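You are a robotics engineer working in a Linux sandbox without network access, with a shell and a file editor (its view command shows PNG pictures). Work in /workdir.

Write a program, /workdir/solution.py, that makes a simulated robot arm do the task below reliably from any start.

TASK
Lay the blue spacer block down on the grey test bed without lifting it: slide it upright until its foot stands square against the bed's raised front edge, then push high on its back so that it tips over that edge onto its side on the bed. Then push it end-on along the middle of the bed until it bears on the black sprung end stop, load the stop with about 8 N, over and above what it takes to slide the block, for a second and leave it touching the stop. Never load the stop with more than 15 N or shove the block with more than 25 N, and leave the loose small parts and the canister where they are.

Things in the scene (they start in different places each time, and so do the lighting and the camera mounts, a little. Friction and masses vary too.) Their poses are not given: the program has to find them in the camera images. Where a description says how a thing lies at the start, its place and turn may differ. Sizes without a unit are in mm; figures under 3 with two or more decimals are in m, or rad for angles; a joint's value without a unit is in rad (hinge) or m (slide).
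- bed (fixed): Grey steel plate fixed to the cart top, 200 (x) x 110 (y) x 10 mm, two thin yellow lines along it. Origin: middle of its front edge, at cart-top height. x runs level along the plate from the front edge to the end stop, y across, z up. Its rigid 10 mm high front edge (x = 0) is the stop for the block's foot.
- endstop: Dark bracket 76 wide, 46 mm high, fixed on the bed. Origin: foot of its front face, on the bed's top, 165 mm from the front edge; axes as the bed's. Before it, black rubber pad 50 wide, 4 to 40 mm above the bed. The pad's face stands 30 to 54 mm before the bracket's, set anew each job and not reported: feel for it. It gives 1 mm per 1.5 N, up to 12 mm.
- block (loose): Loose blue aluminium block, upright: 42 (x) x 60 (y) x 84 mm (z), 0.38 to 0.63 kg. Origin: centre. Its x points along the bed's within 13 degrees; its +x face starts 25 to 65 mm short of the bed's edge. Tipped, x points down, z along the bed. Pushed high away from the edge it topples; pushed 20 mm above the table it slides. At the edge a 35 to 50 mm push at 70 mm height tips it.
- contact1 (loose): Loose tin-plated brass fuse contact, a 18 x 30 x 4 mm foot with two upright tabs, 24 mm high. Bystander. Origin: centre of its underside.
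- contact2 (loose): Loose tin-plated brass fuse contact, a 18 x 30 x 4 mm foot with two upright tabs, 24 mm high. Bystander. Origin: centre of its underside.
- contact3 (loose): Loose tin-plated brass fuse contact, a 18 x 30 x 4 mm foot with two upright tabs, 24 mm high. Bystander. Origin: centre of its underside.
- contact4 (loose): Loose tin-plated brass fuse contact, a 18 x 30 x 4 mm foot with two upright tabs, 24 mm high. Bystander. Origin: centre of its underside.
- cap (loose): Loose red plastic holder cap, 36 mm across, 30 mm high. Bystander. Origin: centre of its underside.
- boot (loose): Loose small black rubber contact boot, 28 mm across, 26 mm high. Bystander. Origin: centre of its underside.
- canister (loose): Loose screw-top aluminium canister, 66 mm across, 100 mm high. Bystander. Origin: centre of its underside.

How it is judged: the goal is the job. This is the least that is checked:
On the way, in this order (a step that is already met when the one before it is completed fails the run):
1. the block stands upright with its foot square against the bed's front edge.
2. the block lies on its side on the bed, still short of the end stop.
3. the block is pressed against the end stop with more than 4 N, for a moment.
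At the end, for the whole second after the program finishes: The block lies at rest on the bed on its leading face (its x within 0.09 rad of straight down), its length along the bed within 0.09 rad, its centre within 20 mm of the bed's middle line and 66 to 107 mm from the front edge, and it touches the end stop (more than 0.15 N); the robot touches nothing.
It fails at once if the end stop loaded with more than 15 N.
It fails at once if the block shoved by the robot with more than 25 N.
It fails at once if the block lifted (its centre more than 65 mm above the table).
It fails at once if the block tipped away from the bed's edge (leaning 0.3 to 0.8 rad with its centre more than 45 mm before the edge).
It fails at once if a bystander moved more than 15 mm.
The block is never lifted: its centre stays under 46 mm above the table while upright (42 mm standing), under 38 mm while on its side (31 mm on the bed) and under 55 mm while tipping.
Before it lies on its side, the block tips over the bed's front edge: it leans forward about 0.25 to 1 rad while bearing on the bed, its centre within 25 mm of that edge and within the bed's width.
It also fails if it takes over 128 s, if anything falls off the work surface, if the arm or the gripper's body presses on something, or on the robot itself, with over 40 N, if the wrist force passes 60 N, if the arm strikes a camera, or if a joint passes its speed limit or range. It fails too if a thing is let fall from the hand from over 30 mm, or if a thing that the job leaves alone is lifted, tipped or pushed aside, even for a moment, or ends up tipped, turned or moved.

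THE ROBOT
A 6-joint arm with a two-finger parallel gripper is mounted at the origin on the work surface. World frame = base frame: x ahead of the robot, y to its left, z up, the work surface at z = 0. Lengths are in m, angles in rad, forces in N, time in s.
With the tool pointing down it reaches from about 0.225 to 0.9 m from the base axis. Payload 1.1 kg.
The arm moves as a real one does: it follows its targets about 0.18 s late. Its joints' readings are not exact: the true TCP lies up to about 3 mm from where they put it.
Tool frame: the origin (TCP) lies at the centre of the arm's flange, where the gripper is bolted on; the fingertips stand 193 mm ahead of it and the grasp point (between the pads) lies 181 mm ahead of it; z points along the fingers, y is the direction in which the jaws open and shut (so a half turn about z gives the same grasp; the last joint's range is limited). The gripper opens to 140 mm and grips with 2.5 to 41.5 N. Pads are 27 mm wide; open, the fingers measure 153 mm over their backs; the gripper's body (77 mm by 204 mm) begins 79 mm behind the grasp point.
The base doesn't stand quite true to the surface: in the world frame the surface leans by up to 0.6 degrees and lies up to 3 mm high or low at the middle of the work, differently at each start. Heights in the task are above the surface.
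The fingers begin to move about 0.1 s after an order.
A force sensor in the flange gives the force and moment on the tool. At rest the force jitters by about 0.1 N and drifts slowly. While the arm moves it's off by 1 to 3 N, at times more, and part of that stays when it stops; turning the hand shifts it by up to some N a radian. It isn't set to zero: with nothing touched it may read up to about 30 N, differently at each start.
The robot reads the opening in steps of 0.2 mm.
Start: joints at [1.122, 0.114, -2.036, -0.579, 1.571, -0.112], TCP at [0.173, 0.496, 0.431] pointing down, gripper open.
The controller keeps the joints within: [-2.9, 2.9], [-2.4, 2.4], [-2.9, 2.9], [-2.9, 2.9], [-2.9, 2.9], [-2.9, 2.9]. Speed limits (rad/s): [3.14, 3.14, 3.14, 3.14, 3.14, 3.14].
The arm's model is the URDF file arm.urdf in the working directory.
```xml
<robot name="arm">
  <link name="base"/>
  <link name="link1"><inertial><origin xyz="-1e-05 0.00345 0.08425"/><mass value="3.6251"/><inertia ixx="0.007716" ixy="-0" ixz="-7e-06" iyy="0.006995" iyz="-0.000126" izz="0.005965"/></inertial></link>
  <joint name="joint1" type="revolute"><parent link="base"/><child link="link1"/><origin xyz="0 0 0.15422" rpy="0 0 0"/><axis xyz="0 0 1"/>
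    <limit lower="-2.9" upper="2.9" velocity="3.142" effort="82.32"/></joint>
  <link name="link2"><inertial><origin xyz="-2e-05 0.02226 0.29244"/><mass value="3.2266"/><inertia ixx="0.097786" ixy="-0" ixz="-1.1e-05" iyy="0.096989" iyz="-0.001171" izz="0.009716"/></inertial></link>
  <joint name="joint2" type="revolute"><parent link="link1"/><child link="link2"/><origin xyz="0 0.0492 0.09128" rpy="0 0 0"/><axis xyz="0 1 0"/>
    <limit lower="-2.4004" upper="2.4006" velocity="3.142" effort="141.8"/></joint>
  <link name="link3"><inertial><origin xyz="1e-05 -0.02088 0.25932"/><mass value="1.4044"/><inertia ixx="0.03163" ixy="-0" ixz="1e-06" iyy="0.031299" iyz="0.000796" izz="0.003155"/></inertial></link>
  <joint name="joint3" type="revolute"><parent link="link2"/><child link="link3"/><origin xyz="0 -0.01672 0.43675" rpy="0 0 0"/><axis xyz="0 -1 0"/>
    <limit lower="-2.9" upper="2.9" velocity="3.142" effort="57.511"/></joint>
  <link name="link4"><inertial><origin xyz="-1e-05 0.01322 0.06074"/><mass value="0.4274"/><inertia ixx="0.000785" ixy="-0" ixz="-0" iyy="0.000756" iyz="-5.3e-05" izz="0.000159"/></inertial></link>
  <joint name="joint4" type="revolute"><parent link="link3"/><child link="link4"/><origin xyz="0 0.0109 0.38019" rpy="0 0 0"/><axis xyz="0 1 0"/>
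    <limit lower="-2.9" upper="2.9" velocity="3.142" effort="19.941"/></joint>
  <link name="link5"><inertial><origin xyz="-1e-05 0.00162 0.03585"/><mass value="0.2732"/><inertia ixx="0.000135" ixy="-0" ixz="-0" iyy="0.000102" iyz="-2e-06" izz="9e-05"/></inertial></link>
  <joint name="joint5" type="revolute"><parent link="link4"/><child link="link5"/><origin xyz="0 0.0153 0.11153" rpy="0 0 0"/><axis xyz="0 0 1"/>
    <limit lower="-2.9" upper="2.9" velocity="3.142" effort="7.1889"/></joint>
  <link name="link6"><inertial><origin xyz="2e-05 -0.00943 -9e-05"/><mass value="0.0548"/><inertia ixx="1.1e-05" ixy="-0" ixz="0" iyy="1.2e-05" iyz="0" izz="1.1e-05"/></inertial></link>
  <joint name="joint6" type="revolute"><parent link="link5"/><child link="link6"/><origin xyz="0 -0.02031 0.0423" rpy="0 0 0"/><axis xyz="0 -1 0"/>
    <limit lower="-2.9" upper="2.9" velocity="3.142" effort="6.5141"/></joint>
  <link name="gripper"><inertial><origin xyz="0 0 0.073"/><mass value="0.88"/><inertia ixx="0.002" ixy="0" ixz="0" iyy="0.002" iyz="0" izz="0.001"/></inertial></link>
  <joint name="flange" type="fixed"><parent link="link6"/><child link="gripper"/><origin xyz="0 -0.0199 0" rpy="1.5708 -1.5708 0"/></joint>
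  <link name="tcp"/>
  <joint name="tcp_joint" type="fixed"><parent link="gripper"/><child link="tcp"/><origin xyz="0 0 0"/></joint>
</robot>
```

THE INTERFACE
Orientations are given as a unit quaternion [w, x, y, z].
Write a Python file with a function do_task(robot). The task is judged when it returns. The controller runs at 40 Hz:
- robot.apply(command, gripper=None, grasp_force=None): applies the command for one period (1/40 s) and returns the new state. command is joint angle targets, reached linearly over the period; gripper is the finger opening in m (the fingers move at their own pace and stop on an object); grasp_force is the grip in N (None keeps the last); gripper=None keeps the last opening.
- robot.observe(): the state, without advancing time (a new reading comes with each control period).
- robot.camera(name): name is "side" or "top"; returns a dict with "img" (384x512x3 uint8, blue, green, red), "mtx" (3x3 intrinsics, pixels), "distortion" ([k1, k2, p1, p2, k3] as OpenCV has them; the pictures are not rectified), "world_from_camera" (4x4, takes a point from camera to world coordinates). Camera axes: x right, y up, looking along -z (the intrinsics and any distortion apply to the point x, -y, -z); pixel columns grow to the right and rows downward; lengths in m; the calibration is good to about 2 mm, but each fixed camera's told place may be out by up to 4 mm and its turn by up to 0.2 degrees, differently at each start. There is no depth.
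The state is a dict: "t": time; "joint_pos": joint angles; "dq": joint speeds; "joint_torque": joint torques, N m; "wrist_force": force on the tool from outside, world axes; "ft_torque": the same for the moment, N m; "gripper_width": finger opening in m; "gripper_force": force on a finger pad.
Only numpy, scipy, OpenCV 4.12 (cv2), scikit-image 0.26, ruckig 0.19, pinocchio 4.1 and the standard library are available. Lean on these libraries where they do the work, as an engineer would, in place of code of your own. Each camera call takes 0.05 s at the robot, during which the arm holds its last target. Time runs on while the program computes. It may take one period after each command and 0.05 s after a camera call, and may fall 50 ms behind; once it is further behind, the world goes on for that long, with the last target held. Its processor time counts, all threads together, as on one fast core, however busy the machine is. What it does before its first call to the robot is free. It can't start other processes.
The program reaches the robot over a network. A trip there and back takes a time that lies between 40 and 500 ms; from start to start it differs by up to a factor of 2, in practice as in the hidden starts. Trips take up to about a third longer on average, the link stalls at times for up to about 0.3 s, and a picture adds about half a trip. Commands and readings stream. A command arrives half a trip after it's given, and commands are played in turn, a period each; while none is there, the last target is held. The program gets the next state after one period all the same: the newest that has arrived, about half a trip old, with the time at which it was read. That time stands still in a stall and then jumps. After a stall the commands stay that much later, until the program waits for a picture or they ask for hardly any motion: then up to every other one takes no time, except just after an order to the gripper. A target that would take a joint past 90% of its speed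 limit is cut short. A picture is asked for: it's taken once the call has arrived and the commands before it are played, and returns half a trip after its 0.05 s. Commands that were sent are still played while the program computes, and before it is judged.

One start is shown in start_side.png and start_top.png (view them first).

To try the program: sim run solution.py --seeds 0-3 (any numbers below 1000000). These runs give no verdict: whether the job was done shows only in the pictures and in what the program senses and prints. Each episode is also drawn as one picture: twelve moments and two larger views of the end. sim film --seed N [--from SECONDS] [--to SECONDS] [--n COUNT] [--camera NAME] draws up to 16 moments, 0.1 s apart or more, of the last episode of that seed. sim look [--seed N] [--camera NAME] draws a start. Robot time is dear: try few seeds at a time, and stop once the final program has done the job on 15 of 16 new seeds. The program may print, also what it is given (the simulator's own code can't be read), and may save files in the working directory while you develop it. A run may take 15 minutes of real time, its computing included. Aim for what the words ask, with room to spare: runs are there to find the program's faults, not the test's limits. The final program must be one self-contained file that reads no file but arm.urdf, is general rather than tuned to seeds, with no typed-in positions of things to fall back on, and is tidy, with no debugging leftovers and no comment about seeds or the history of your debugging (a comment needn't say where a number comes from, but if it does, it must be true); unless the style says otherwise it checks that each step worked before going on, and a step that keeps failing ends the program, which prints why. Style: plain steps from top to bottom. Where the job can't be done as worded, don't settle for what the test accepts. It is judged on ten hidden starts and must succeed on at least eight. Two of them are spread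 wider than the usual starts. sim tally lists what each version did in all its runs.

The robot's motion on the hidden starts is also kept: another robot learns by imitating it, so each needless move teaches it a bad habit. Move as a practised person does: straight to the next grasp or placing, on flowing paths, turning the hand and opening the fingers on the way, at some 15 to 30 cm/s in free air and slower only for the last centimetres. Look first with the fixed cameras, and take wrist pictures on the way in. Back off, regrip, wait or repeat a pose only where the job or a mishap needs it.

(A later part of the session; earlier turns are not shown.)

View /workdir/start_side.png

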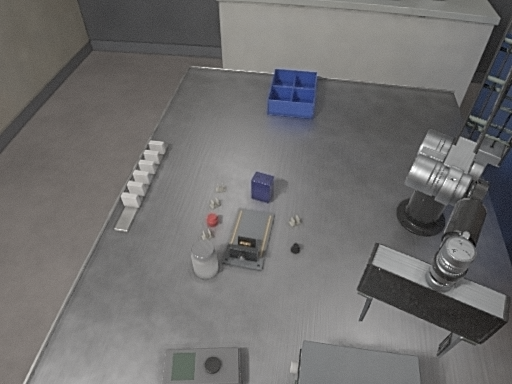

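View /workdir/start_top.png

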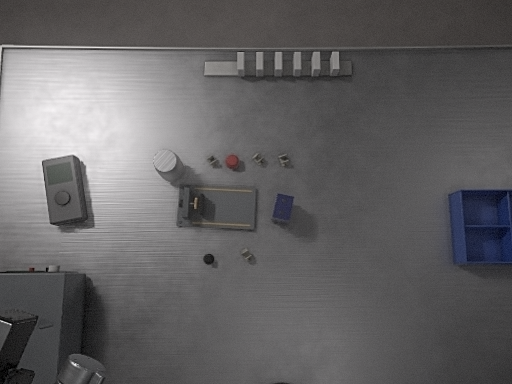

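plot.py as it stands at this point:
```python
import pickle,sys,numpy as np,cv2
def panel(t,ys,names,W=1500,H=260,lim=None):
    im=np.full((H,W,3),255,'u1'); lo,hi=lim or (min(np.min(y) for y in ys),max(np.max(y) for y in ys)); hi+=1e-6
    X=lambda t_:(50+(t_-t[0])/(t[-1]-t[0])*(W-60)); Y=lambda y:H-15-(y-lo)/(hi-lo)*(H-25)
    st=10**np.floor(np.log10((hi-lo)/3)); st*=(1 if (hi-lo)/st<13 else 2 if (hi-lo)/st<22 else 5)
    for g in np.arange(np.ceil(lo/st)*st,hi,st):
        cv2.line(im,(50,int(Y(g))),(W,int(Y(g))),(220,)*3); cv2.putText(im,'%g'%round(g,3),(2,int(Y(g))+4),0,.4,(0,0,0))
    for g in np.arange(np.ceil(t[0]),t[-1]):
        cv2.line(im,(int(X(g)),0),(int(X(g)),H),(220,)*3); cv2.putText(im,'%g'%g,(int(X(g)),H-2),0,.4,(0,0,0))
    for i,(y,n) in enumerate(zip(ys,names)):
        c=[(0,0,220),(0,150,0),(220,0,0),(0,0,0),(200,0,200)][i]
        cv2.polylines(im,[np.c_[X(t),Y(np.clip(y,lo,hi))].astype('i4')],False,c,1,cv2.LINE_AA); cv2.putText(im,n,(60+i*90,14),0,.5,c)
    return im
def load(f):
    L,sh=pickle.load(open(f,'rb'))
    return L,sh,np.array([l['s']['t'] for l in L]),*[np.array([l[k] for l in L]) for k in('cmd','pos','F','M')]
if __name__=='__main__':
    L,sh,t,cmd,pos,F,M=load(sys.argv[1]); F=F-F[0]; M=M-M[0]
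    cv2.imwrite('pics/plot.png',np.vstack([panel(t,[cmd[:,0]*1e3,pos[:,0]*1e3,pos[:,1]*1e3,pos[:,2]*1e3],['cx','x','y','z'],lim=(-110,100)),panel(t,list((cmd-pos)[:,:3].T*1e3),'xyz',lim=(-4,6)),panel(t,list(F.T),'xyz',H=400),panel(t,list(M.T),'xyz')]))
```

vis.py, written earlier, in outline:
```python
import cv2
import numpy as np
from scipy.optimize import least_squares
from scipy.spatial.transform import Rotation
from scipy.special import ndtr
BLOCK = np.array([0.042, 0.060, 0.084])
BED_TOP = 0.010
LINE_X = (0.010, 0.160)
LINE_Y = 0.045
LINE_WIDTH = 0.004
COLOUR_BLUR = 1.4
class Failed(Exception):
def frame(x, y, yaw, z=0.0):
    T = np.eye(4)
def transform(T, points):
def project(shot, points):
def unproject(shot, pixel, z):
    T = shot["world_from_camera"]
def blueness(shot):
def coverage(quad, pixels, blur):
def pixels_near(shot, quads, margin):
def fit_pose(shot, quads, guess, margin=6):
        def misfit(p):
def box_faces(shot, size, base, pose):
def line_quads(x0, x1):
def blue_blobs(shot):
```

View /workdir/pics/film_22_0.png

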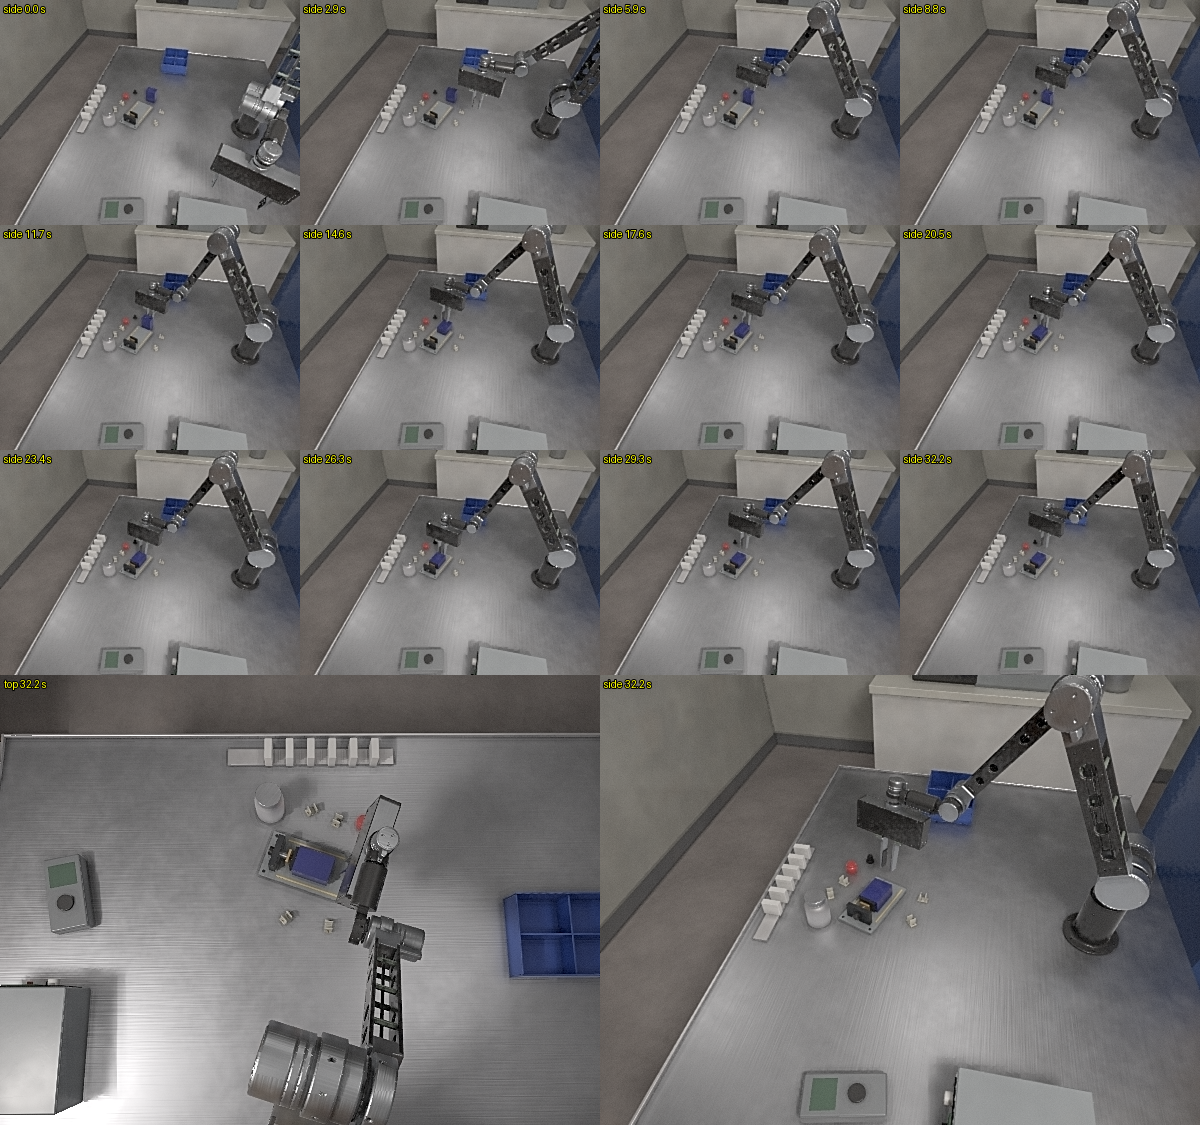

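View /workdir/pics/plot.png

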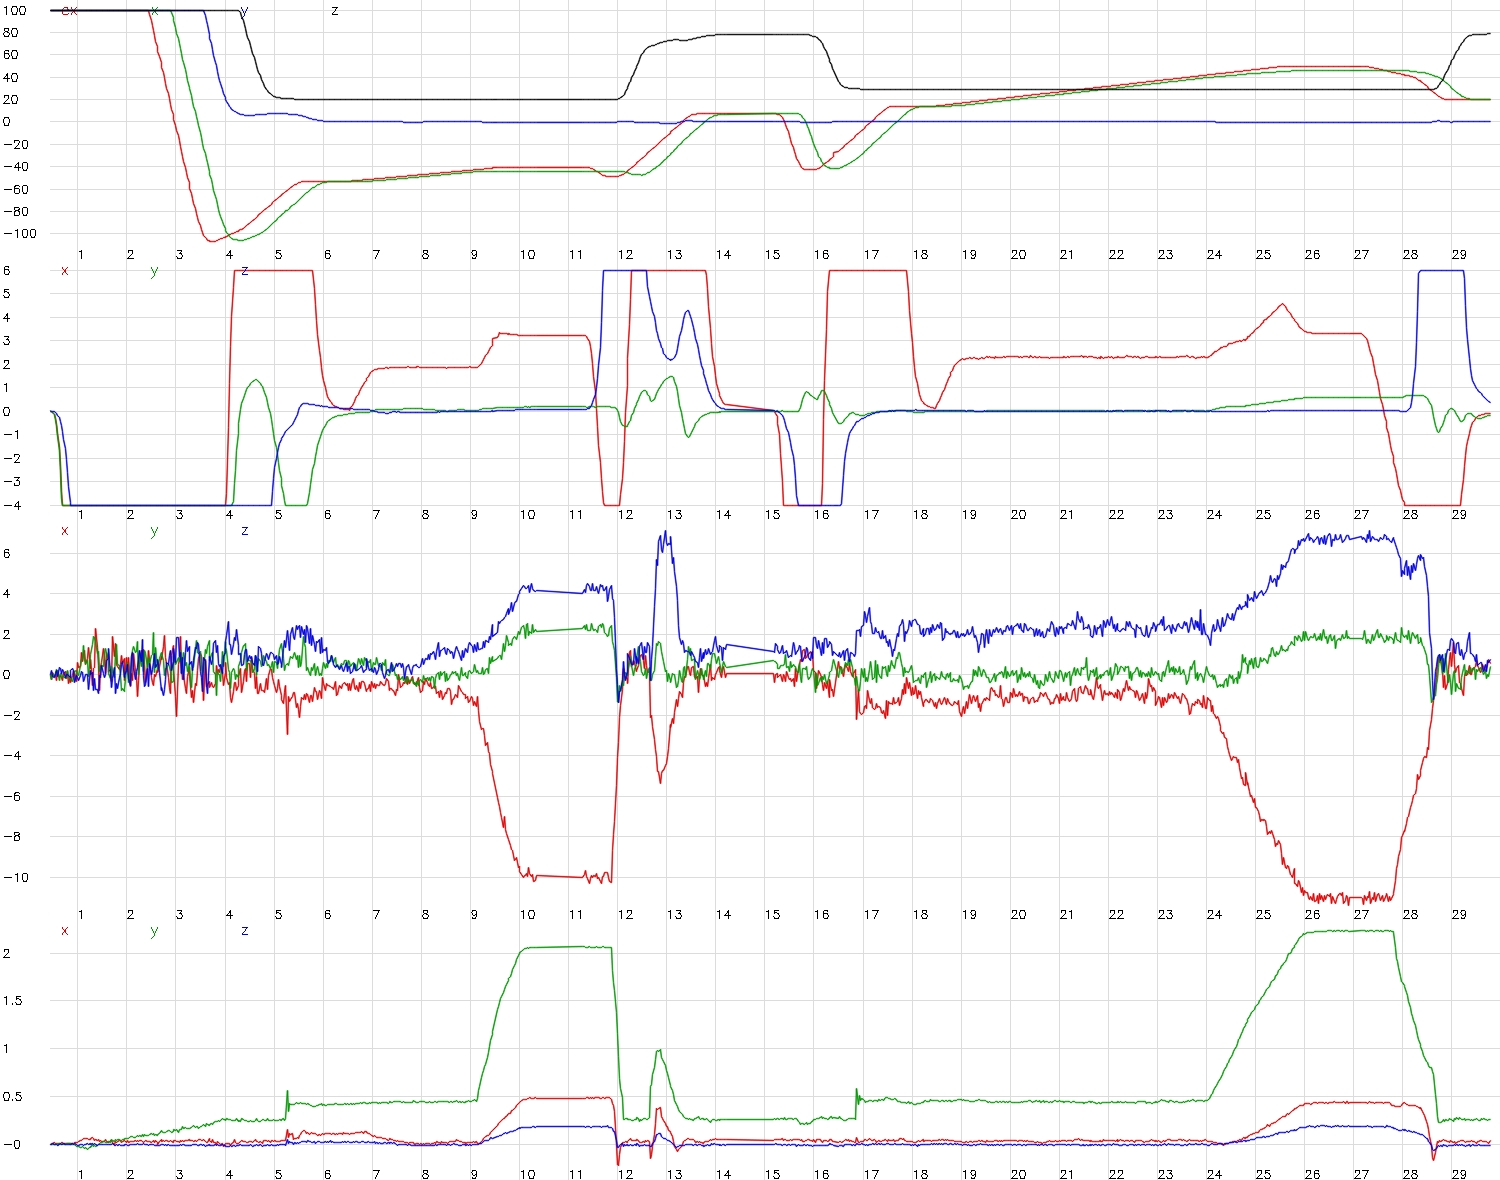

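```bash
cd /workdir; cat > t2.py <<'E'
from plot import *
np.set_printoptions(precision=2,suppress=True,linewidth=200)
L,sh,t,cmd,pos,F,M=load('log_0.pkl')
fr=(t>14)&(t<15.3); F=F-F[fr].mean(0); M=M-M[fr].mean(0)
for a,b in((8.6,10.3),(23.4,26.4),(27.4,29)):
  for i in np.where((t>a)&(t<b))[0][::4]: print('%.2f'%t[i],cmd[i,:1]*1e3,pos[i,:3]*1e3,np.degrees(pos[i,3:]),F[i],M[i])
  print()
from vis import *
ims=[]
for top,side,bed in sh:
  r=[]
  for c in(top,side):
    u,v=project(c,transform(frame(*bed),[0.03,0,.03])).astype(int); r.append(cv2.resize(c['img'][v-60:v+60,u-60:u+60],None,fx=4,fy=4,interpolation=cv2.INTER_CUBIC))
  ims.append(np.vstack(r))
cv2.imwrite('pics/mid.png',np.hstack(ims))
E
python3 t2.py
```

View /workdir/pics/mid.png

```text
8.62 [-44.7] [-46.54  -0.03  20.03] [ -0. -10.   0.] [-1.55 -0.55 -0.15] [-0.02  0.19  0.01]
8.72 [-44.3] [-46.14  -0.04  20.03] [ -0. -10.   0.] [-1.12 -0.6   0.11] [-0.    0.19  0.  ]
8.82 [-43.9] [-45.74  -0.05  20.03] [ -0.01 -10.     0.  ] [-0.89 -0.16 -0.58] [-0.02  0.18 -0.01]
8.91 [-43.5] [-45.37  -0.04  20.03] [ -0.01 -10.     0.  ] [-1.25 -0.59  0.03] [-0.04  0.19 -0.  ]
9.02 [-43.1] [-44.95  -0.02  20.02] [ -0.01 -10.    -0.  ] [-1.16 -0.47  0.15] [-0.03  0.19 -0.  ]
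9.12 [-42.7] [-44.55  -0.    20.02] [ -0. -10.   0.] [-1.66 -0.42 -0.14] [-0.02  0.19  0.  ]
9.22 [-42.3] [-44.3   -0.08  20.03] [-0.01 -9.99 -0.  ] [-2.8  -0.46  0.02] [-0.02  0.43  0.01]
9.31 [-41.9] [-44.26  -0.1   20.01] [-0.01 -9.96 -0.03] [-3.6  -0.3   0.43] [0.03 0.58 0.05]
9.42 [-41.5] [-44.19  -0.12  20.  ] [-0.01 -9.92 -0.04] [-4.5  -0.01  0.47] [0.08 0.83 0.07]
9.45 [-41.1] [-44.18  -0.12  20.01] [-0.01 -9.91 -0.05] [-4.95  0.11  0.59] [0.09 0.92 0.07]
9.62 [-40.8] [-44.11  -0.13  19.98] [-0.01 -9.84 -0.08] [-6.87  0.43  1.35] [0.19 1.26 0.1 ]
9.72 [-40.8] [-44.08  -0.14  19.97] [-0.01 -9.81 -0.1 ] [-7.74  0.9   1.59] [0.24 1.39 0.13]
9.81 [-40.8] [-44.07  -0.15  19.96] [-0.01 -9.78 -0.11] [-8.51  0.99  2.  ] [0.28 1.5  0.14]
9.91 [-40.8] [-44.05  -0.16  19.96] [-0.01 -9.74 -0.13] [-9.22  1.3   2.34] [0.34 1.63 0.15]
10.01 [-40.8] [-44.03  -0.16  19.95] [-0.01 -9.71 -0.15] [-9.79  1.45  2.81] [0.39 1.75 0.17]
10.12 [-40.8] [-44.03  -0.17  19.94] [-0.01 -9.69 -0.16] [-9.98  1.23  2.99] [0.42 1.79 0.18]
10.21 [-40.8] [-44.02  -0.16  19.93] [-0.   -9.69 -0.17] [-9.89  1.61  2.77] [0.44 1.8  0.18]

23.43 [38.95] [36.69  0.   29.  ] [  0. -10.  -0.] [-1.14 -0.37  1.23] [-0.    0.18  0.  ]
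23.52 [39.45] [37.15  0.01 28.99] [  0. -10.  -0.] [-1.04 -0.26  1.21] [-0.    0.18 -0.  ]
23.62 [39.95] [37.65 -0.01 29.  ] [ -0. -10.   0.] [-1.6  -0.77  0.81] [-0.01  0.2   0.  ]
23.72 [40.45] [38.11 -0.   29.  ] [  0. -10.  -0.] [-1.49 -0.1   1.29] [-0.01  0.2   0.01]
23.82 [40.95] [38.66 -0.   29.  ] [ -0. -10.   0.] [-1.29 -0.8   1.34] [-0.   0.2 -0. ]
23.93 [41.45] [39.16 -0.   29.01] [ -0. -10.  -0.] [-1.68 -0.67  0.7 ] [-0.01  0.2   0.01]
24.02 [41.95] [39.66 -0.   29.01] [ -0. -10.  -0.] [-1.2  -0.31  0.67] [-0.02  0.2  -0.  ]
24.12 [42.45] [40.   -0.05 29.01] [-0.01 -9.98 -0.  ] [-1.58 -0.54  1.01] [-0.02  0.27  0.01]
24.23 [42.95] [40.38 -0.11 29.03] [-0.01 -9.97 -0.01] [-2.12 -1.16  1.45] [-0.04  0.37  0.01]
24.32 [43.45] [40.75 -0.15 29.02] [-0.02 -9.96 -0.02] [-2.97 -1.05  1.54] [-0.04  0.48  0.  ]
24.43 [43.95] [41.14 -0.18 29.02] [-0.02 -9.95 -0.03] [-3.63 -1.1   1.74] [-0.04  0.58  0.02]
24.52 [44.45] [41.56 -0.19 29.02] [-0.02 -9.94 -0.03] [-4.21 -0.6   1.76] [-0.02  0.68  0.02]
24.62 [44.95] [41.99 -0.2  29.03] [-0.02 -9.94 -0.04] [-4.43 -0.98  2.04] [-0.01  0.79  0.02]
24.73 [45.45] [42.44 -0.21 29.02] [-0.02 -9.93 -0.04] [-5.16  0.47  2.09] [0.01 0.92 0.04]
24.82 [45.95] [42.85 -0.22 29.02] [-0.02 -9.92 -0.04] [-5.52 -0.08  2.07] [0.02 1.03 0.04]
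24.93 [46.45] [43.16 -0.26 29.01] [-0.02 -9.9  -0.05] [-6.06  0.29  2.52] [0.06 1.12 0.05]
25.02 [46.95] [43.46 -0.28 29.01] [-0.03 -9.88 -0.06] [-6.64 -0.14  2.49] [0.08 1.2  0.07]
25.12 [47.45] [43.74 -0.32 29.01] [-0.03 -9.85 -0.07] [-7.25  0.09  2.88] [0.11 1.28 0.07]
25.23 [47.95] [44.04 -0.34 29.  ] [-0.03 -9.83 -0.08] [-7.58  0.14  2.91] [0.14 1.36 0.09]
25.32 [48.45] [44.33 -0.37 29.  ] [-0.03 -9.81 -0.09] [-7.75  0.77  3.38] [0.17 1.44 0.1 ]
25.43 [48.95] [44.62 -0.4  28.99] [-0.03 -9.79 -0.1 ] [-8.42  0.59  3.09] [0.19 1.51 0.11]
25.53 [49.45] [44.94 -0.44 28.99] [-0.04 -9.77 -0.11] [-8.93  0.92  4.19] [0.24 1.61 0.12]
25.62 [49.58] [45.2  -0.46 28.98] [-0.04 -9.75 -0.12] [-9.66  0.71  4.28] [0.26 1.68 0.14]
25.73 [49.58] [45.5  -0.49 28.99] [-0.04 -9.73 -0.13] [-10.     1.1    4.93] [0.3  1.76 0.15]
25.82 [49.58] [45.77 -0.52 28.99] [-0.04 -9.71 -0.14] [-10.38   1.37   4.9 ] [0.32 1.83 0.15]
25.93 [49.58] [46.06 -0.55 28.98] [-0.05 -9.69 -0.15] [-10.82   1.11   5.39] [0.36 1.91 0.19]
26.02 [49.58] [46.21 -0.56 28.98] [-0.05 -9.68 -0.16] [-10.83   1.62   5.43] [0.38 1.95 0.19]
26.12 [49.58] [46.25 -0.57 28.97] [-0.05 -9.68 -0.16] [-11.05   1.37   5.48] [0.37 1.95 0.19]
26.23 [49.58] [46.27 -0.57 28.98] [-0.05 -9.68 -0.17] [-11.25   1.14   5.47] [0.39 1.97 0.19]
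26.32 [49.58] [46.28 -0.57 28.97] [-0.05 -9.68 -0.17] [-11.16   1.51   5.48] [0.39 1.97 0.2 ]

27.43 [48.07] [46.27 -0.56 28.97] [-0.04 -9.67 -0.17] [-10.85   1.27   5.41] [0.38 1.97 0.19]
27.52 [47.08] [46.28 -0.57 28.97] [-0.05 -9.68 -0.17] [-11.04   1.31   5.39] [0.39 1.97 0.19]
27.62 [46.08] [46.28 -0.57 28.98] [-0.05 -9.68 -0.17] [-11.17   1.04   5.63] [0.39 1.97 0.19]
27.73 [45.08] [46.28 -0.57 28.98] [-0.05 -9.68 -0.17] [-11.04   1.35   5.38] [0.39 1.97 0.2 ]
27.82 [44.08] [46.28 -0.56 28.98] [-0.05 -9.68 -0.11] [-10.89   1.     5.43] [0.35 1.96 0.17]
27.92 [43.08] [46.22 -0.57 28.99] [-0.06 -9.72 -0.06] [-9.07  1.15  4.68] [0.35 1.59 0.15]
28.02 [42.08] [45.98 -0.63 29.01] [-0.07 -9.77 -0.01] [-7.75  1.29  3.65] [0.39 1.4  0.15]
28.12 [41.06] [45.53 -0.66 28.99] [-0.07 -9.81  0.02] [-7.06  1.64  4.09] [0.36 1.24 0.14]
28.23 [39.75] [44.96 -0.67 28.96] [-0.06 -9.87  0.04] [-6.07  1.46  4.22] [0.36 1.03 0.14]
28.32 [37.39] [44.42 -0.67 28.91] [-0.06 -9.92  0.06] [-5.26  1.01  4.6 ] [0.34 0.84 0.12]
28.43 [33.99] [43.84 -0.65 28.86] [-0.06 -9.96  0.09] [-4.23  0.87  4.53] [0.27 0.66 0.1 ]
28.52 [30.29] [43.04 -0.46 28.92] [ -0.05 -10.     0.1 ] [-3.79 -0.02  2.6 ] [0.11 0.56 0.04]
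28.62 [26.58] [41.46  0.25 29.28] [  0.04 -10.01   0.07] [-1.37 -1.64 -2.51] [-0.21  0.47 -0.06]
28.73 [23.05] [39.91  0.9  32.29] [  0.15 -10.11   0.07] [ 0.79 -0.18 -0.35] [-0.03 -0.03 -0.01]
28.82 [20.54] [37.02  0.48 39.15] [  0.07 -10.12   0.08] [-0.71  0.28 -1.13] [ 0.   -0.01  0.  ]
28.93 [19.67] [33.22 -0.02 47.81] [ -0.01 -10.08   0.06] [ 0.16 -0.94 -0.03] [-0.02 -0.01 -0.01]
```

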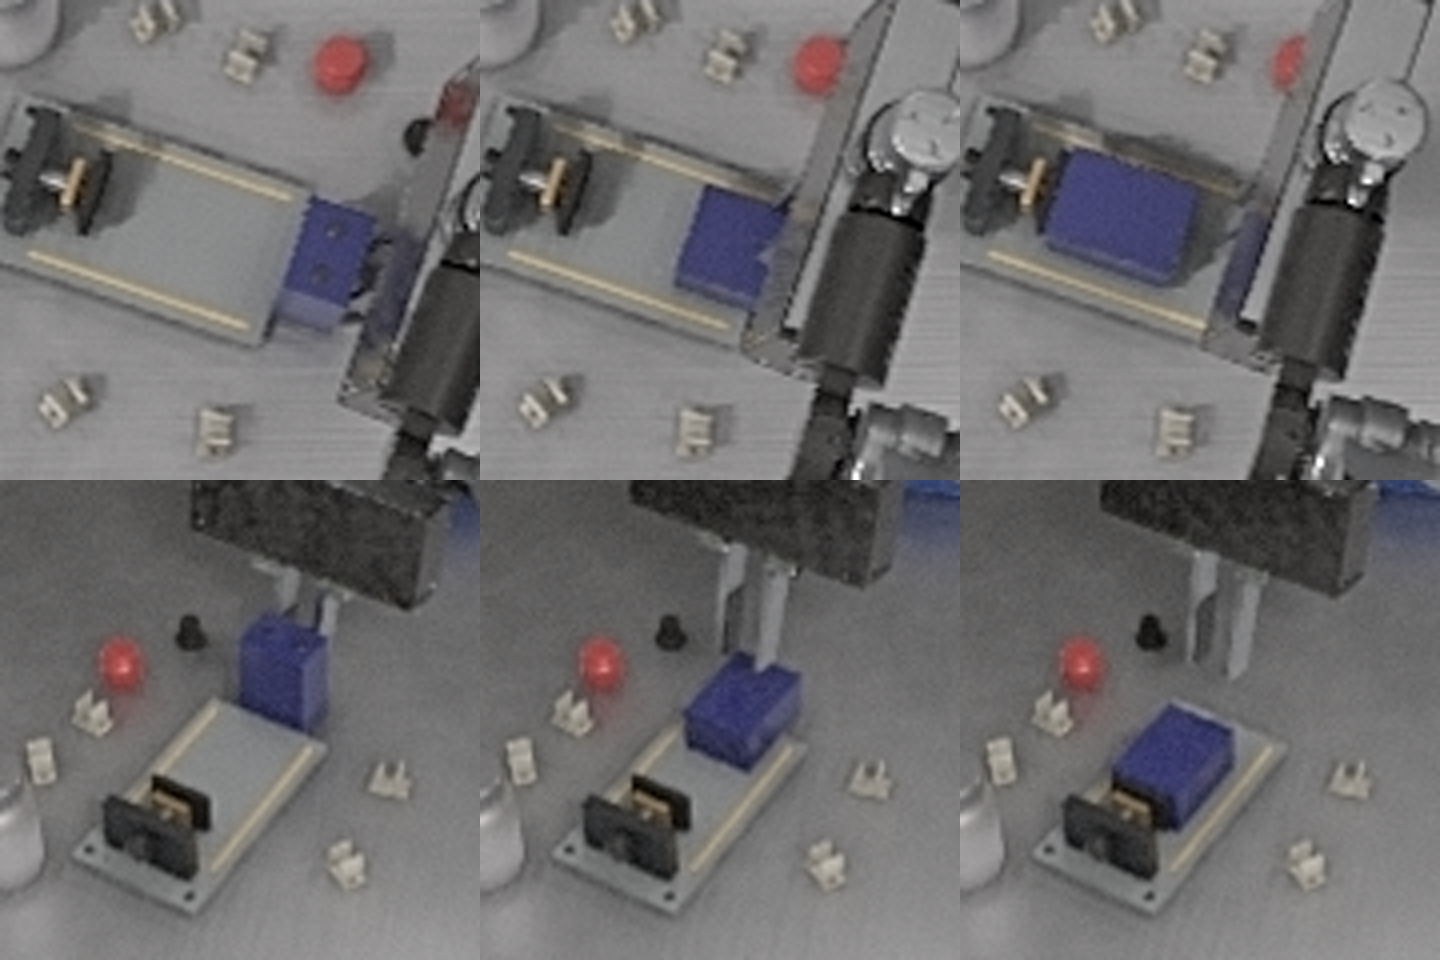

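```bash
cd /workdir; cat > solution.py <<'E'
"""Slide the block to the test bed, tip it onto the bed and press it against the end stop.

The block is pushed with the front edges of the two slightly parted fingers, the "nose".
Hand and block poses are in the bed's frame: x from the front edge to the stop, z up.
"""
import cv2
import numpy as np
import pinocchio as pin
from scipy.ndimage import gaussian_filter1d
from scipy.optimize import least_squares
from scipy.special import ndtr

# The scene
THICK, WIDE, LONG = 0.042, 0.060, 0.084
BED_TOP = 0.010
UPRIGHT = (np.array([THICK, WIDE, LONG]), 0.0)        # size, height of the underside
LYING = (np.array([LONG, WIDE, THICK]), BED_TOP)
LINE_START, LINE_END, LINE_Y, LINE_WIDTH = 0.010, 0.160, 0.045, 0.004
PAD_NEAREST, PAD_FARTHEST = 0.111, 0.135
PAD_GIVE = 0.001 / 1.5                                # m per N

# The pictures
COLOUR_BLUR = 1.4                                     # pixels
GOOD_FIT = 0.75                                       # share of the colour pattern explained

# The hand
DT = 1 / 40
NOSE = np.array([0.0135, 0.0, 0.193])                 # in the tool frame
LEAN = np.radians(10)                                 # leaning back, only the fingertips touch
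FORK = 0.026                                          # finger opening
LEVER = 0.18                                          # wrist moment per N of push
ARM_GIVE = 0.001 / 3.0                                # m per N
FORCE_LIMIT = 20.0

# The job
CLEAR_Z, SLIDE_Z, TIP_Z, PUSH_Z = 0.135, 0.020, 0.068, 0.029
STANDOFF = 0.018
EDGE_DOUBT = 0.009                                    # how far from the seen place the edge may be
STOP_LOAD = 8.0
TRIES = 3


class Failed(Exception):
    """The job can't go on; the message says why."""


# ---------------------------------------------------------------- seeing

def frame(x, y, yaw):
    return pin.SE3(pin.rpy.rpyToMatrix(0, 0, yaw), np.array([x, y, 0.0]))


def transform(T, points):
    return np.asarray(points) @ T.rotation.T + T.translation


def compose(base, pose):
    """World (x, y, yaw) of a pose given relative to base."""
    return np.r_[transform(frame(*base), [*pose[:2], 0])[:2], base[2] + pose[2]]


def relative(base, pose):
    """The inverse of compose."""
    return np.r_[transform(frame(*base).inverse(), [*pose[:2], 0])[:2], pose[2] - base[2]]


def project(shot, points):
    p = transform(pin.SE3(shot["world_from_camera"]).inverse(), points) * [1, -1, -1]
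    pixels, _ = cv2.projectPoints(p.reshape(-1, 3), np.zeros(3), np.zeros(3), shot["mtx"], shot["distortion"])
    return pixels.reshape(*p.shape[:-1], 2)


def unproject(shot, pixel, z):
    u, v = cv2.undistortPoints(np.array([[pixel]], float), shot["mtx"], shot["distortion"])[0, 0]
    T = shot["world_from_camera"]
    ray = T[:3, :3] @ [u, -v, -1]
    return T[:3, 3] + ray * (z - T[2, 3]) / ray[2]


def blueness(shot):
    """Positive on the block, negative on the yellow lines, near zero on grey."""
    b, g, r = cv2.split(shot["img"].astype(np.float32))
    return b - (g + r) / 2


def line_patches(end=LINE_END):
    h = LINE_WIDTH / 2
    return np.array([[[LINE_START, y - h, BED_TOP], [end, y - h, BED_TOP],
                      [end, y + h, BED_TOP], [LINE_START, y + h, BED_TOP]] for y in (-LINE_Y, LINE_Y)])


def block_patches(shot, posture, pose):
    """The block's faces that the camera sees at more than a grazing angle."""
    size, underside = posture
    centre = np.array([0, 0, underside + size[2] / 2])
    eye = transform(frame(*pose).inverse(), shot["world_from_camera"][:3, 3]) - centre
    faces = []
    for axis in np.flatnonzero(np.abs(eye) > 0.1 * np.linalg.norm(eye)):
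        corners = [[np.sign(eye[axis]), a, b] for a, b in ((-1, -1), (1, -1), (1, 1), (-1, 1))]
        faces.append(centre + np.roll(corners, axis, axis=1) * size / 2)
    return np.array(faces)


def coverage(quad, pixels, blur):
    """Share of each pixel that a blurred, nearly parallel-sided quadrilateral covers."""
    side = np.roll(quad, -1, axis=0) - quad
    normal = side[:, ::-1] * [1, -1] / (np.linalg.norm(side, axis=1, keepdims=True) + 1e-9)
    normal *= np.sign(((quad.mean(0) - quad) * normal).sum())
    inside = ndtr((pixels @ normal.T - (quad * normal).sum(1)) / blur)
    return (inside[:, 0] + inside[:, 2] - 1) * (inside[:, 1] + inside[:, 3] - 1)


def fit_pose(shot, patches, pose, region=None):
    """Fit the world (x, y, yaw) of evenly coloured patches, coarse then fine. Returns pose, quality."""
    blue = blueness(shot)
    for smoothing, margin in ((2.0, 8), (0.5, 5)):
        mask = np.zeros(blue.shape, np.uint8)
        for quad in project(shot, transform(frame(*pose), patches if region is None else region)):
            cv2.fillConvexPoly(mask, np.round(quad).astype(np.int32), 1)
        mask = cv2.dilate(mask, cv2.getStructuringElement(cv2.MORPH_ELLIPSE, (2 * margin + 1,) * 2))
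        if not mask.any():
            return pose, 0.0
        pixels = np.argwhere(mask)[:, ::-1]
        seen = cv2.GaussianBlur(blue, (0, 0), smoothing)[mask > 0]
        blur = np.hypot(COLOUR_BLUR, smoothing)

        def misfit(p):
            quads = project(shot, transform(frame(*p), patches))
            basis = np.column_stack([coverage(q, pixels, blur) for q in quads] + [np.ones(len(seen))])
            return basis @ np.linalg.lstsq(basis, seen, rcond=None)[0] - seen

        fit = least_squares(lambda d: misfit(pose + d * [0.005, 0.005, 0.1]), np.zeros(3), ftol=1e-3, max_nfev=12)
        pose = pose + fit.x * [0.005, 0.005, 0.1]
    return pose, 1 - fit.fun.var() / (seen.var() + 1e-9)


def search_bed(shot, block_xy):
    """Best match for the pair of yellow lines, leading away from the block. Returns score, pose."""
    step, half = 0.003, 100
    span = np.arange(-half, half + 1) * step
    grid = np.stack(np.broadcast_arrays(block_xy[0] + span, block_xy[1] + span[:, None], BED_TOP), -1)
    blue = blueness(shot)
    yellow = np.clip(cv2.blur(blue, (9, 9)) - blue, -6, 6)
    plan = cv2.remap(yellow, project(shot, grid).astype(np.float32), None, cv2.INTER_LINEAR)
    length, gap = round((LINE_END - LINE_START) / step), round(2 * LINE_Y / step)
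    best = (-np.inf, None)
    for degrees in range(-180, 180, 2):
        turned = cv2.warpAffine(plan, cv2.getRotationMatrix2D((half, half), degrees, 1), plan.shape)
        ahead = turned[half - gap:half + gap + 1, half:]
        line = cv2.blur(ahead, (length, 1), anchor=(0, 0))[:, :-length]
        _, score, _, (i, j) = cv2.minMaxLoc(np.minimum(line[:-gap], line[gap:]))
        if score > best[0]:
            offset = [i * step - LINE_START, (j - gap / 2) * step, 0]
            best = score, compose([*block_xy, np.radians(degrees)], offset)
    return best


def find_block(shot, bed, posture, guess):
    """The block's (x, y, yaw) relative to the bed as this camera sees it, and the fit's quality."""
    start = compose(bed, guess)
    pose, quality = fit_pose(shot, block_patches(shot, posture, start), start)
    return relative(bed, pose), quality


def survey(robot):
    """Returns the bed's world pose, its pose as the side camera sees it, and the block's pose."""
    for _ in range(TRIES):
        top, side = robot.camera("top"), robot.camera("side")
        blue = cv2.GaussianBlur(blueness(top), (0, 0), 1)
        _, _, stats, centres = cv2.connectedComponentsWithStats((blue - np.median(blue) > 15).astype(np.uint8))
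        spots = [unproject(top, centre, 0.7 * LONG)[:2]
                 for area, centre in zip(stats[:, cv2.CC_STAT_AREA], centres) if 200 < area < 1400]
        if not spots:
            continue
        _, rough, spot = max(((*search_bed(top, s), s) for s in spots), key=lambda match: match[0])
        top_bed, bed_quality = fit_pose(top, line_patches(), rough)
        block, block_quality = find_block(top, top_bed, UPRIGHT, relative(top_bed, [*spot, top_bed[2]]))
        # From the side, the end stop hides the far ends of the lines.
        side_bed, side_quality = fit_pose(side, line_patches(), top_bed, region=line_patches(0.06))
        if min(bed_quality, block_quality, side_quality) > GOOD_FIT:
            return np.r_[0.6 * top_bed[:2] + 0.4 * side_bed[:2], top_bed[2]], side_bed, block
    raise Failed("the cameras don't show the bed with the upright block before it")


def look(robot, side_bed, upright_guess, lying_guess):
    """Take a side picture. Returns whether the block is lying, and its pose."""
    for _ in range(TRIES):
        shot = robot.camera("side")
        upright, upright_quality = find_block(shot, side_bed, UPRIGHT, upright_guess)
        lying, lying_quality = find_block(shot, side_bed, LYING, lying_guess)
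        if max(upright_quality, lying_quality) > GOOD_FIT:
            return (True, lying) if lying_quality > upright_quality else (False, upright)
    raise Failed("the block isn't seen where it should be, either upright or lying")


# ---------------------------------------------------------------- moving

def at(x, y, z, yaw=0.0):
    """A pushing pose of the nose: x, y, z, roll, pitch, yaw."""
    return np.array([x, y, z, 0.0, -LEAN, yaw])


def behind(block, distance, z):
    """The pose that faces the block squarely, at a distance from its centre."""
    x, y, yaw = compose(block, [-distance, 0, 0])
    return at(x, y, z, yaw)


class Hand:
    """Moves the nose in the bed's frame and senses how hard it pushes."""

    def __init__(self, robot, model, bed):
        self.robot, self.model, self.data = robot, model, model.createData()
        self.tcp = model.getFrameId("tcp")
        self.bed = frame(*bed)
        self.state = robot.observe()
        self.force_zero = np.array(self.state["wrist_force"])
        self.q = np.array(self.state["joint_pos"])
        # Push with whichever edge of the fingers needs the lesser turn.
        edge = np.copysign(1, self.flange(self.q).rotation[:, 0] @ self.bed.rotation[:, 0])
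        self.nose = pin.SE3(np.diag([edge, -edge, -1.0]), NOSE * [edge, 1, 1])
        self.target = self.measured()
        self.state = robot.apply(self.q, gripper=FORK)

    def flange(self, q):
        pin.framesForwardKinematics(self.model, self.data, np.asarray(q))
        return self.data.oMf[self.tcp]

    def measured(self):
        T = self.bed.inverse() * self.flange(self.state["joint_pos"]) * self.nose
        return np.r_[T.translation, pin.rpy.matrixToRpy(T.rotation)]

    def push(self):
        """Push along the bed in N, plus an offset. In motion the moment is far steadier than the force."""
        return self.state["ft_torque"] @ self.bed.rotation[:, 1] / LEVER

    def shift_frame(self, dx):
        self.bed = self.bed * frame(dx, 0, 0)
        self.target[0] -= dx

    def send(self, pose, guarded=True):
        goal = self.bed * pin.SE3(pin.rpy.rpyToMatrix(pose[3:]), pose[:3]) * self.nose.inverse()
        q = self.q
        for _ in range(3):
            J = pin.computeFrameJacobian(self.model, self.data, q, self.tcp)
            q = q + np.linalg.solve(J, pin.log6(self.flange(q).actInv(goal)).vector)
        if np.abs(q - self.q).max() > 2.5 * DT or (np.abs(q) > self.model.upperPositionLimit).any():
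            raise Failed("the path leaves the arm's reach")
        self.q, self.target = q, np.array(pose)
        self.state = self.robot.apply(q)
        if guarded and np.linalg.norm(self.state["wrist_force"] - self.force_zero) > FORCE_LIMIT:
            raise Failed("the hand met an unexpected force")

    def plan(self, legs, blend):
        """Poses, a period apart, along (pose, speed) legs whose corners are rounded over blend seconds."""
        poses = np.array([self.target] + [pose for pose, _ in legs])
        lengths = np.linalg.norm(np.diff(poses[:, :3], axis=0), axis=1)
        times = np.r_[0, np.cumsum(lengths / [speed for _, speed in legs])]
        t = np.arange(-2.5 * blend, times[-1] + 2.5 * blend + DT, DT)
        path = np.column_stack([np.interp(t, times, column) for column in poses.T])
        return gaussian_filter1d(path, blend / DT, axis=0, mode="nearest", truncate=2.5)

    def move(self, legs, blend=0.07, guarded=True):
        for pose in self.plan(legs, blend):
            self.send(pose, guarded)

    def press(self, legs, farthest, speed, give, force, enough, hold, blend):
        """Follow the legs, then creep on along x into an obstacle that yields `give` m per N.

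        The obstacle is met between the legs' end and x = farthest. The target never leads the
        reported position by more than it takes to reach `force` over the sliding force, so late
        readings can't cause an overload. Returns the load once it has exceeded `enough` for
        `hold` seconds, or None if it doesn't.
        """
        end = legs[-1][0]
        nearest = end[0]
        path = self.plan(legs + [(end + [speed, 0, 0, 0, 0, 0], speed)], blend)
        for pose in path[:np.flatnonzero(path[:, 0] < nearest)[-1] + 1]:
            self.send(pose)
        sliding, pushes, loaded_since = np.inf, [], None
        deadline = self.state["t"] + 15
        while self.state["t"] < deadline:
            now, nose = self.state["t"], self.measured()
            load = 0.0
            if nose[0] > nearest - 0.008 and nose[2] < end[2] + 0.005:
                pushes.append(self.push())
                sliding = min(sliding, np.mean(pushes[-8:]))
                load = np.mean(pushes[-2:]) - sliding
            if load < enough:
                loaded_since = None
            elif loaded_since is None:
                loaded_since = now
            if loaded_since is not None and now - loaded_since >= hold:
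                return load
            if nose[0] > farthest + force * give:
                break
            allowed = max(nose[0], nearest) + (force - load) * give + (force + 1) * ARM_GIVE
            x = self.target[0] + np.clip(allowed - self.target[0], 0, speed * DT)
            self.send(np.r_[x, end[1:]])
        return None

    def withdraw(self, height=0.0):
        """Legs that take the load off slowly, so that nothing springs after the hand, then get clear."""
        back = np.array([-1.0, 0, 0, 0, 0, 0])
        clear = self.target + 0.028 * back
        clear[2] = max(clear[2], height)
        return [(self.target + 0.005 * back, 0.020), (self.target + 0.012 * back, 0.010), (clear, 0.10)]


# ---------------------------------------------------------------- the job

def towards_middle(start, x, slope):
    """The y closest to the middle line that a push from start to x reaches within the slope."""
    reach = slope * max(x - start[0], 0.0)
    return start[1] - np.clip(start[1], -reach, reach)


def slide_to_edge(robot, hand, side_bed, block):
    """Push low until the foot stands square against the edge. Returns the nose's y there."""
    nearest = -THICK - EDGE_DOUBT
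    legs = []
    for _ in range(TRIES):
        touch = behind(block, THICK / 2, SLIDE_Z)
        y = towards_middle(touch, nearest, slope=0.4)
        legs += [(behind(block, THICK / 2 + STANDOFF + 0.012, CLEAR_Z), 0.28),
                 (behind(block, THICK / 2 + STANDOFF, SLIDE_Z), 0.16)]
        if touch[0] < nearest:
            legs.append((touch, 0.04))
        load = hand.press(legs + [(at(nearest, y, SLIDE_Z), 0.04)], farthest=-THICK + 2 * EDGE_DOUBT,
                          speed=0.009, give=0.0, force=11.0, enough=5.0, hold=0.0, blend=0.12)
        felt = hand.measured()[0]
        lying, block = look(robot, side_bed, [-THICK / 2, y, 0], [LONG / 2 - BED_TOP, y, 0])
        if lying:
            raise Failed("the block fell over while it was slid to the edge")
        if load is not None and abs(block[0] + THICK / 2) < 0.007 and abs(block[2]) < 0.15:
            hand.shift_frame(felt + THICK)      # the felt edge is truer than the seen one
            return y
        legs = hand.withdraw(CLEAR_Z)
    raise Failed("the block's foot won't stand square against the bed's edge")


def tip_over(robot, hand, side_bed, y):
    """Push high, rising with the block's back as it leans. Returns the lying block's pose."""
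    start = -THICK - 0.010
    legs = [(at(start, y, SLIDE_Z), 0.06)]
    for attempt in range(TRIES):
        hand.move(legs + [(at(start, y, TIP_Z - 0.003), 0.15),
                          (at(-THICK, y, TIP_Z), 0.05),
                          (at(-THICK + 0.020, y, TIP_Z + 0.009), 0.05),
                          (at(-THICK + 0.052 + 0.006 * attempt, y, TIP_Z + 0.011), 0.05)])
        lying, block = look(robot, side_bed, [-THICK / 2, y, 0], [LONG / 2 - BED_TOP, y, 0])
        if lying:
            if block[0] < 0.005 or abs(block[1]) > 0.035 or abs(block[2]) > 0.4:
                raise Failed("the block fell askew or short of the bed")
            return block
        legs = [(at(start, y, TIP_Z + 0.011), 0.10)]
    raise Failed("the block won't tip over the edge")


def load_stop(hand, block):
    """Push the lying block along the middle of the bed, and load the stop for a second."""
    nearest = PAD_NEAREST - LONG - 0.002
    touch = behind(block, LONG / 2, PUSH_Z)
    if touch[0] > nearest - 0.012:
        raise Failed("the block lies too near the stop to feel what it takes to slide it")
    legs = [(behind(block, LONG / 2 + STANDOFF + 0.004, hand.target[2]), 0.15),
            (behind(block, LONG / 2 + STANDOFF, PUSH_Z), 0.15),
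            (touch, 0.05),
            (at(nearest, towards_middle(touch, nearest, slope=0.25), PUSH_Z), 0.05)]
    load = hand.press(legs, farthest=PAD_FARTHEST - LONG + 0.005, speed=0.013, give=PAD_GIVE,
                      force=STOP_LOAD, enough=STOP_LOAD - 1.2, hold=1.0, blend=0.08)
    if load is None:
        raise Failed("the end stop didn't take the load")
    return load


def let_go(robot, hand, side_bed):
    """Ease off, so that friction holds the block against the pad, and check how it lies."""
    expected = [hand.measured()[0] - STOP_LOAD * PAD_GIVE + LONG / 2, hand.target[1], 0]
    hand.move(hand.withdraw(PUSH_Z + 0.02))
    block, quality = find_block(robot.camera("side"), side_bed, LYING, expected)
    if quality < GOOD_FIT or abs(block[0] - expected[0]) > 0.010 or abs(block[1]) > 0.020:
        raise Failed("the block isn't seen lying at the stop in the middle of the bed")


def do_task(robot):
    model = pin.buildModelFromUrdf("arm.urdf")
    hand = None
    try:
        bed, side_bed, block = survey(robot)
        hand = Hand(robot, model, bed)
        y = slide_to_edge(robot, hand, side_bed, block)
        block = tip_over(robot, hand, side_bed, y)
        load = load_stop(hand, block)
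        let_go(robot, hand, side_bed)
        print(f"Done: the stop was loaded with {load:.1f} N.")
    except Failed as why:
        print(f"Stopped: {why}.")
        if hand is not None:
            hand.move(hand.withdraw(CLEAR_Z), guarded=False)
E
cat > t3.py <<'E'
from solution import *
import solution as S,pickle,time
np.set_printoptions(precision=1,suppress=True,linewidth=200)
U=[1e3,1e3,57.3]
fp=S.fit_pose; Q=[]
def f(*a,**k):
    r=fp(*a,**k); Q.append(r[1]*100); return r
S.fit_pose=f
class R:
    def __init__(s,d): s.d=d
    def camera(s,n): return s.d[n]
for k in range(20):
    d=pickle.load(open(f'data/c_{k:02d}.pkl','rb')); Q.clear(); t=time.process_time()
    bed,sb,blk=survey(R(d)); t=time.process_time()-t
    b2,_=find_block(d['side'],sb,UPRIGHT,blk+[.006,-.006,.1])
    b3,_=find_block(d['side'],sb,LYING,blk+[.053,0,0])
    print(k,bed*U,relative(bed,sb)*U,blk*U,(b2-blk)*U,np.array(Q),'%.2f'%t,np.percentile(blueness(d['top'])[:,:440],99.9).round())
L,sh=pickle.load(open('log_0.pkl','rb'))
bed,sb,blk=survey(R(pickle.load(open('data/c_00.pkl','rb'))))
for (top,side,_),g in zip(sh,(.032,.032,.083)):
    Q.clear();t=time.process_time(); print(find_block(side,sb,UPRIGHT,[-.021,0,0])[0]*U,find_block(side,sb,LYING,[g,0,0])[0]*U,np.array(Q),time.process_time()-t)
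E
OMP_NUM_THREADS=1 python3 t3.py
```

```text
0 [585.3 -82.7  70.4] [ 0.3  3.6 -0. ] [-55.9  10.2   4.9] [-0.9  0.9  1.8] [95.1 96.2 90.  97.1 93.6] 0.49 40.0
1 [629.1  48.8 107.9] [-3.  -1.7  0.3] [-73.4  -1.6  -2.9] [-0.8 -0.4  1.2] [95.2 97.3 95.1 97.2 97.7] 0.35 40.0
2 [614.1 -40.1  73.4] [ 3.7  0.9 -0.5] [-64.9   6.4 -11.1] [1.  0.9 0.6] [94.8 97.4 87.6 96.1 87.7] 0.22 33.0
3 [561.3  26.2  93.3] [ 2.7  0.5 -0.1] [-80.2  -0.1  -9.6] [-3.1 -0.1  0.8] [93.5 96.7 95.7 97.9 96. ] 0.20 27.0
4 [510.  -23.1  73. ] [-2.9 -0.4  0.5] [-62.9  -3.2  -8.2] [ 0.   1.3 -5. ] [95.5 96.1 93.9 97.5 80. ] 0.22 38.0
5 [510.  -17.2  81.1] [ 2.9 -0.3  0.1] [-82.2  -2.5 -11.7] [1.  1.4 1.9] [95.5 96.4 93.2 96.9 91.5] 0.19 42.0
6 [641.3  43.8  85. ] [ 0.6 -1.  -0.2] [-50.6   3.3  -4.5] [ 0.3  0.6 -2.3] [95.7 96.5 93.8 95.8 88.1] 0.19 28.0
7 [564.  120.7  78.9] [2.  0.3 0.2] [-75.8  10.3   8.8] [-0.9 -0.2 -1. ] [94.4 97.3 94.5 97.9 92.5] 0.19 32.0
8 [651.9 -47.9 101.5] [-0.1  1.   0.2] [-53.5  -1.9  -3.9] [-0.4 -0.   3.5] [94.8 96.5 94.9 97.4 86.6] 0.20 33.0
9 [482.2  65.4 101. ] [ 5.7  1.7 -0.1] [-58.7  10.1  10. ] [-2.5 -2.7  1.2] [95.7 96.8 94.7 97.4 95.4] 0.19 38.0
10 [501.7 -59.6  75.7] [3.2 2.  0.3] [-66.   -9.2   7.4] [-1.5  1.8  1. ] [94.9 95.1 92.5 96.4 95.7] 0.20 42.0
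11 [510.9  81.8  71.2] [ 2.6 -4.1 -0.2] [-78.6  11.1  -8.9] [-0.1 -0.4 -4.4] [95.7 96.9 93.8 97.4 79.4] 0.20 39.0
12 [451.  112.7  77. ] [ 0.4 -1.7 -0. ] [-72.2  -5.3  -9.7] [-5.   1.5  4.2] [96.  96.7 92.6 95.4 90.6] 0.20 32.0
13 [577.9 -56.8  80.4] [-2.3  4.1 -0. ] [-82.2  11.2 -12.9] [-1.5  1.2  1.5] [95.  97.3 88.6 97.2 90.7] 0.21 24.0
14 [496.1  45.8 104.6] [-1.9 -1.4 -0.3] [-61.4   2.1   5. ] [-0.8 -2.2 -3. ] [95.9 96.1 95.1 96.8 90.4] 0.20 30.0
15 [465.2  59.7  71.7] [2.3 1.8 0.1] [-65.1  -7.8  -4.3] [0.2 2.3 0.2] [95.9 96.7 95.3 97.  87.2] 0.18 19.0
16 [602.2   4.3  83.9] [ 0.9 -3.9  0.5] [-62.  -10.6   9. ] [-3.4  0.6  0.9] [95.2 97.1 93.4 97.2 91.9] 0.19 24.0
17 [484.6  40.8  84.6] [-3.8 -3.6  0.2] [-77.6  -2.5   2.4] [-1.1  0.7 -0.4] [95.4 96.3 93.8 96.6 95.1] 0.19 38.0
18 [467.4  -8.3  73.1] [1.7 0.7 0. ] [-51.2   2.5   2. ] [0.2 0.9 0.4] [96.  96.7 93.7 96.5 87.7] 0.19 39.0
19 [547.4  56.3  72.4] [0.6 0.6 0. ] [-73.7   5.7   0.9] [-1.1  1.5  1.8] [95.7 97.2 92.9 95.7 92.4] 0.19 26.0
[-27.3  -0.6   4.3] [-36.9  -8.8  28.1] [94.1 91.2] 0.19245864599999862
[ 3.9 -8.8 41.4] [13.1  2.2 -0.5] [75.2 92.9] 0.1453294360000008
[-18.4  39.3 -47.5] [86.4  0.1 -3.8] [ 7.8 95.6] 0.16080551900000017
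```

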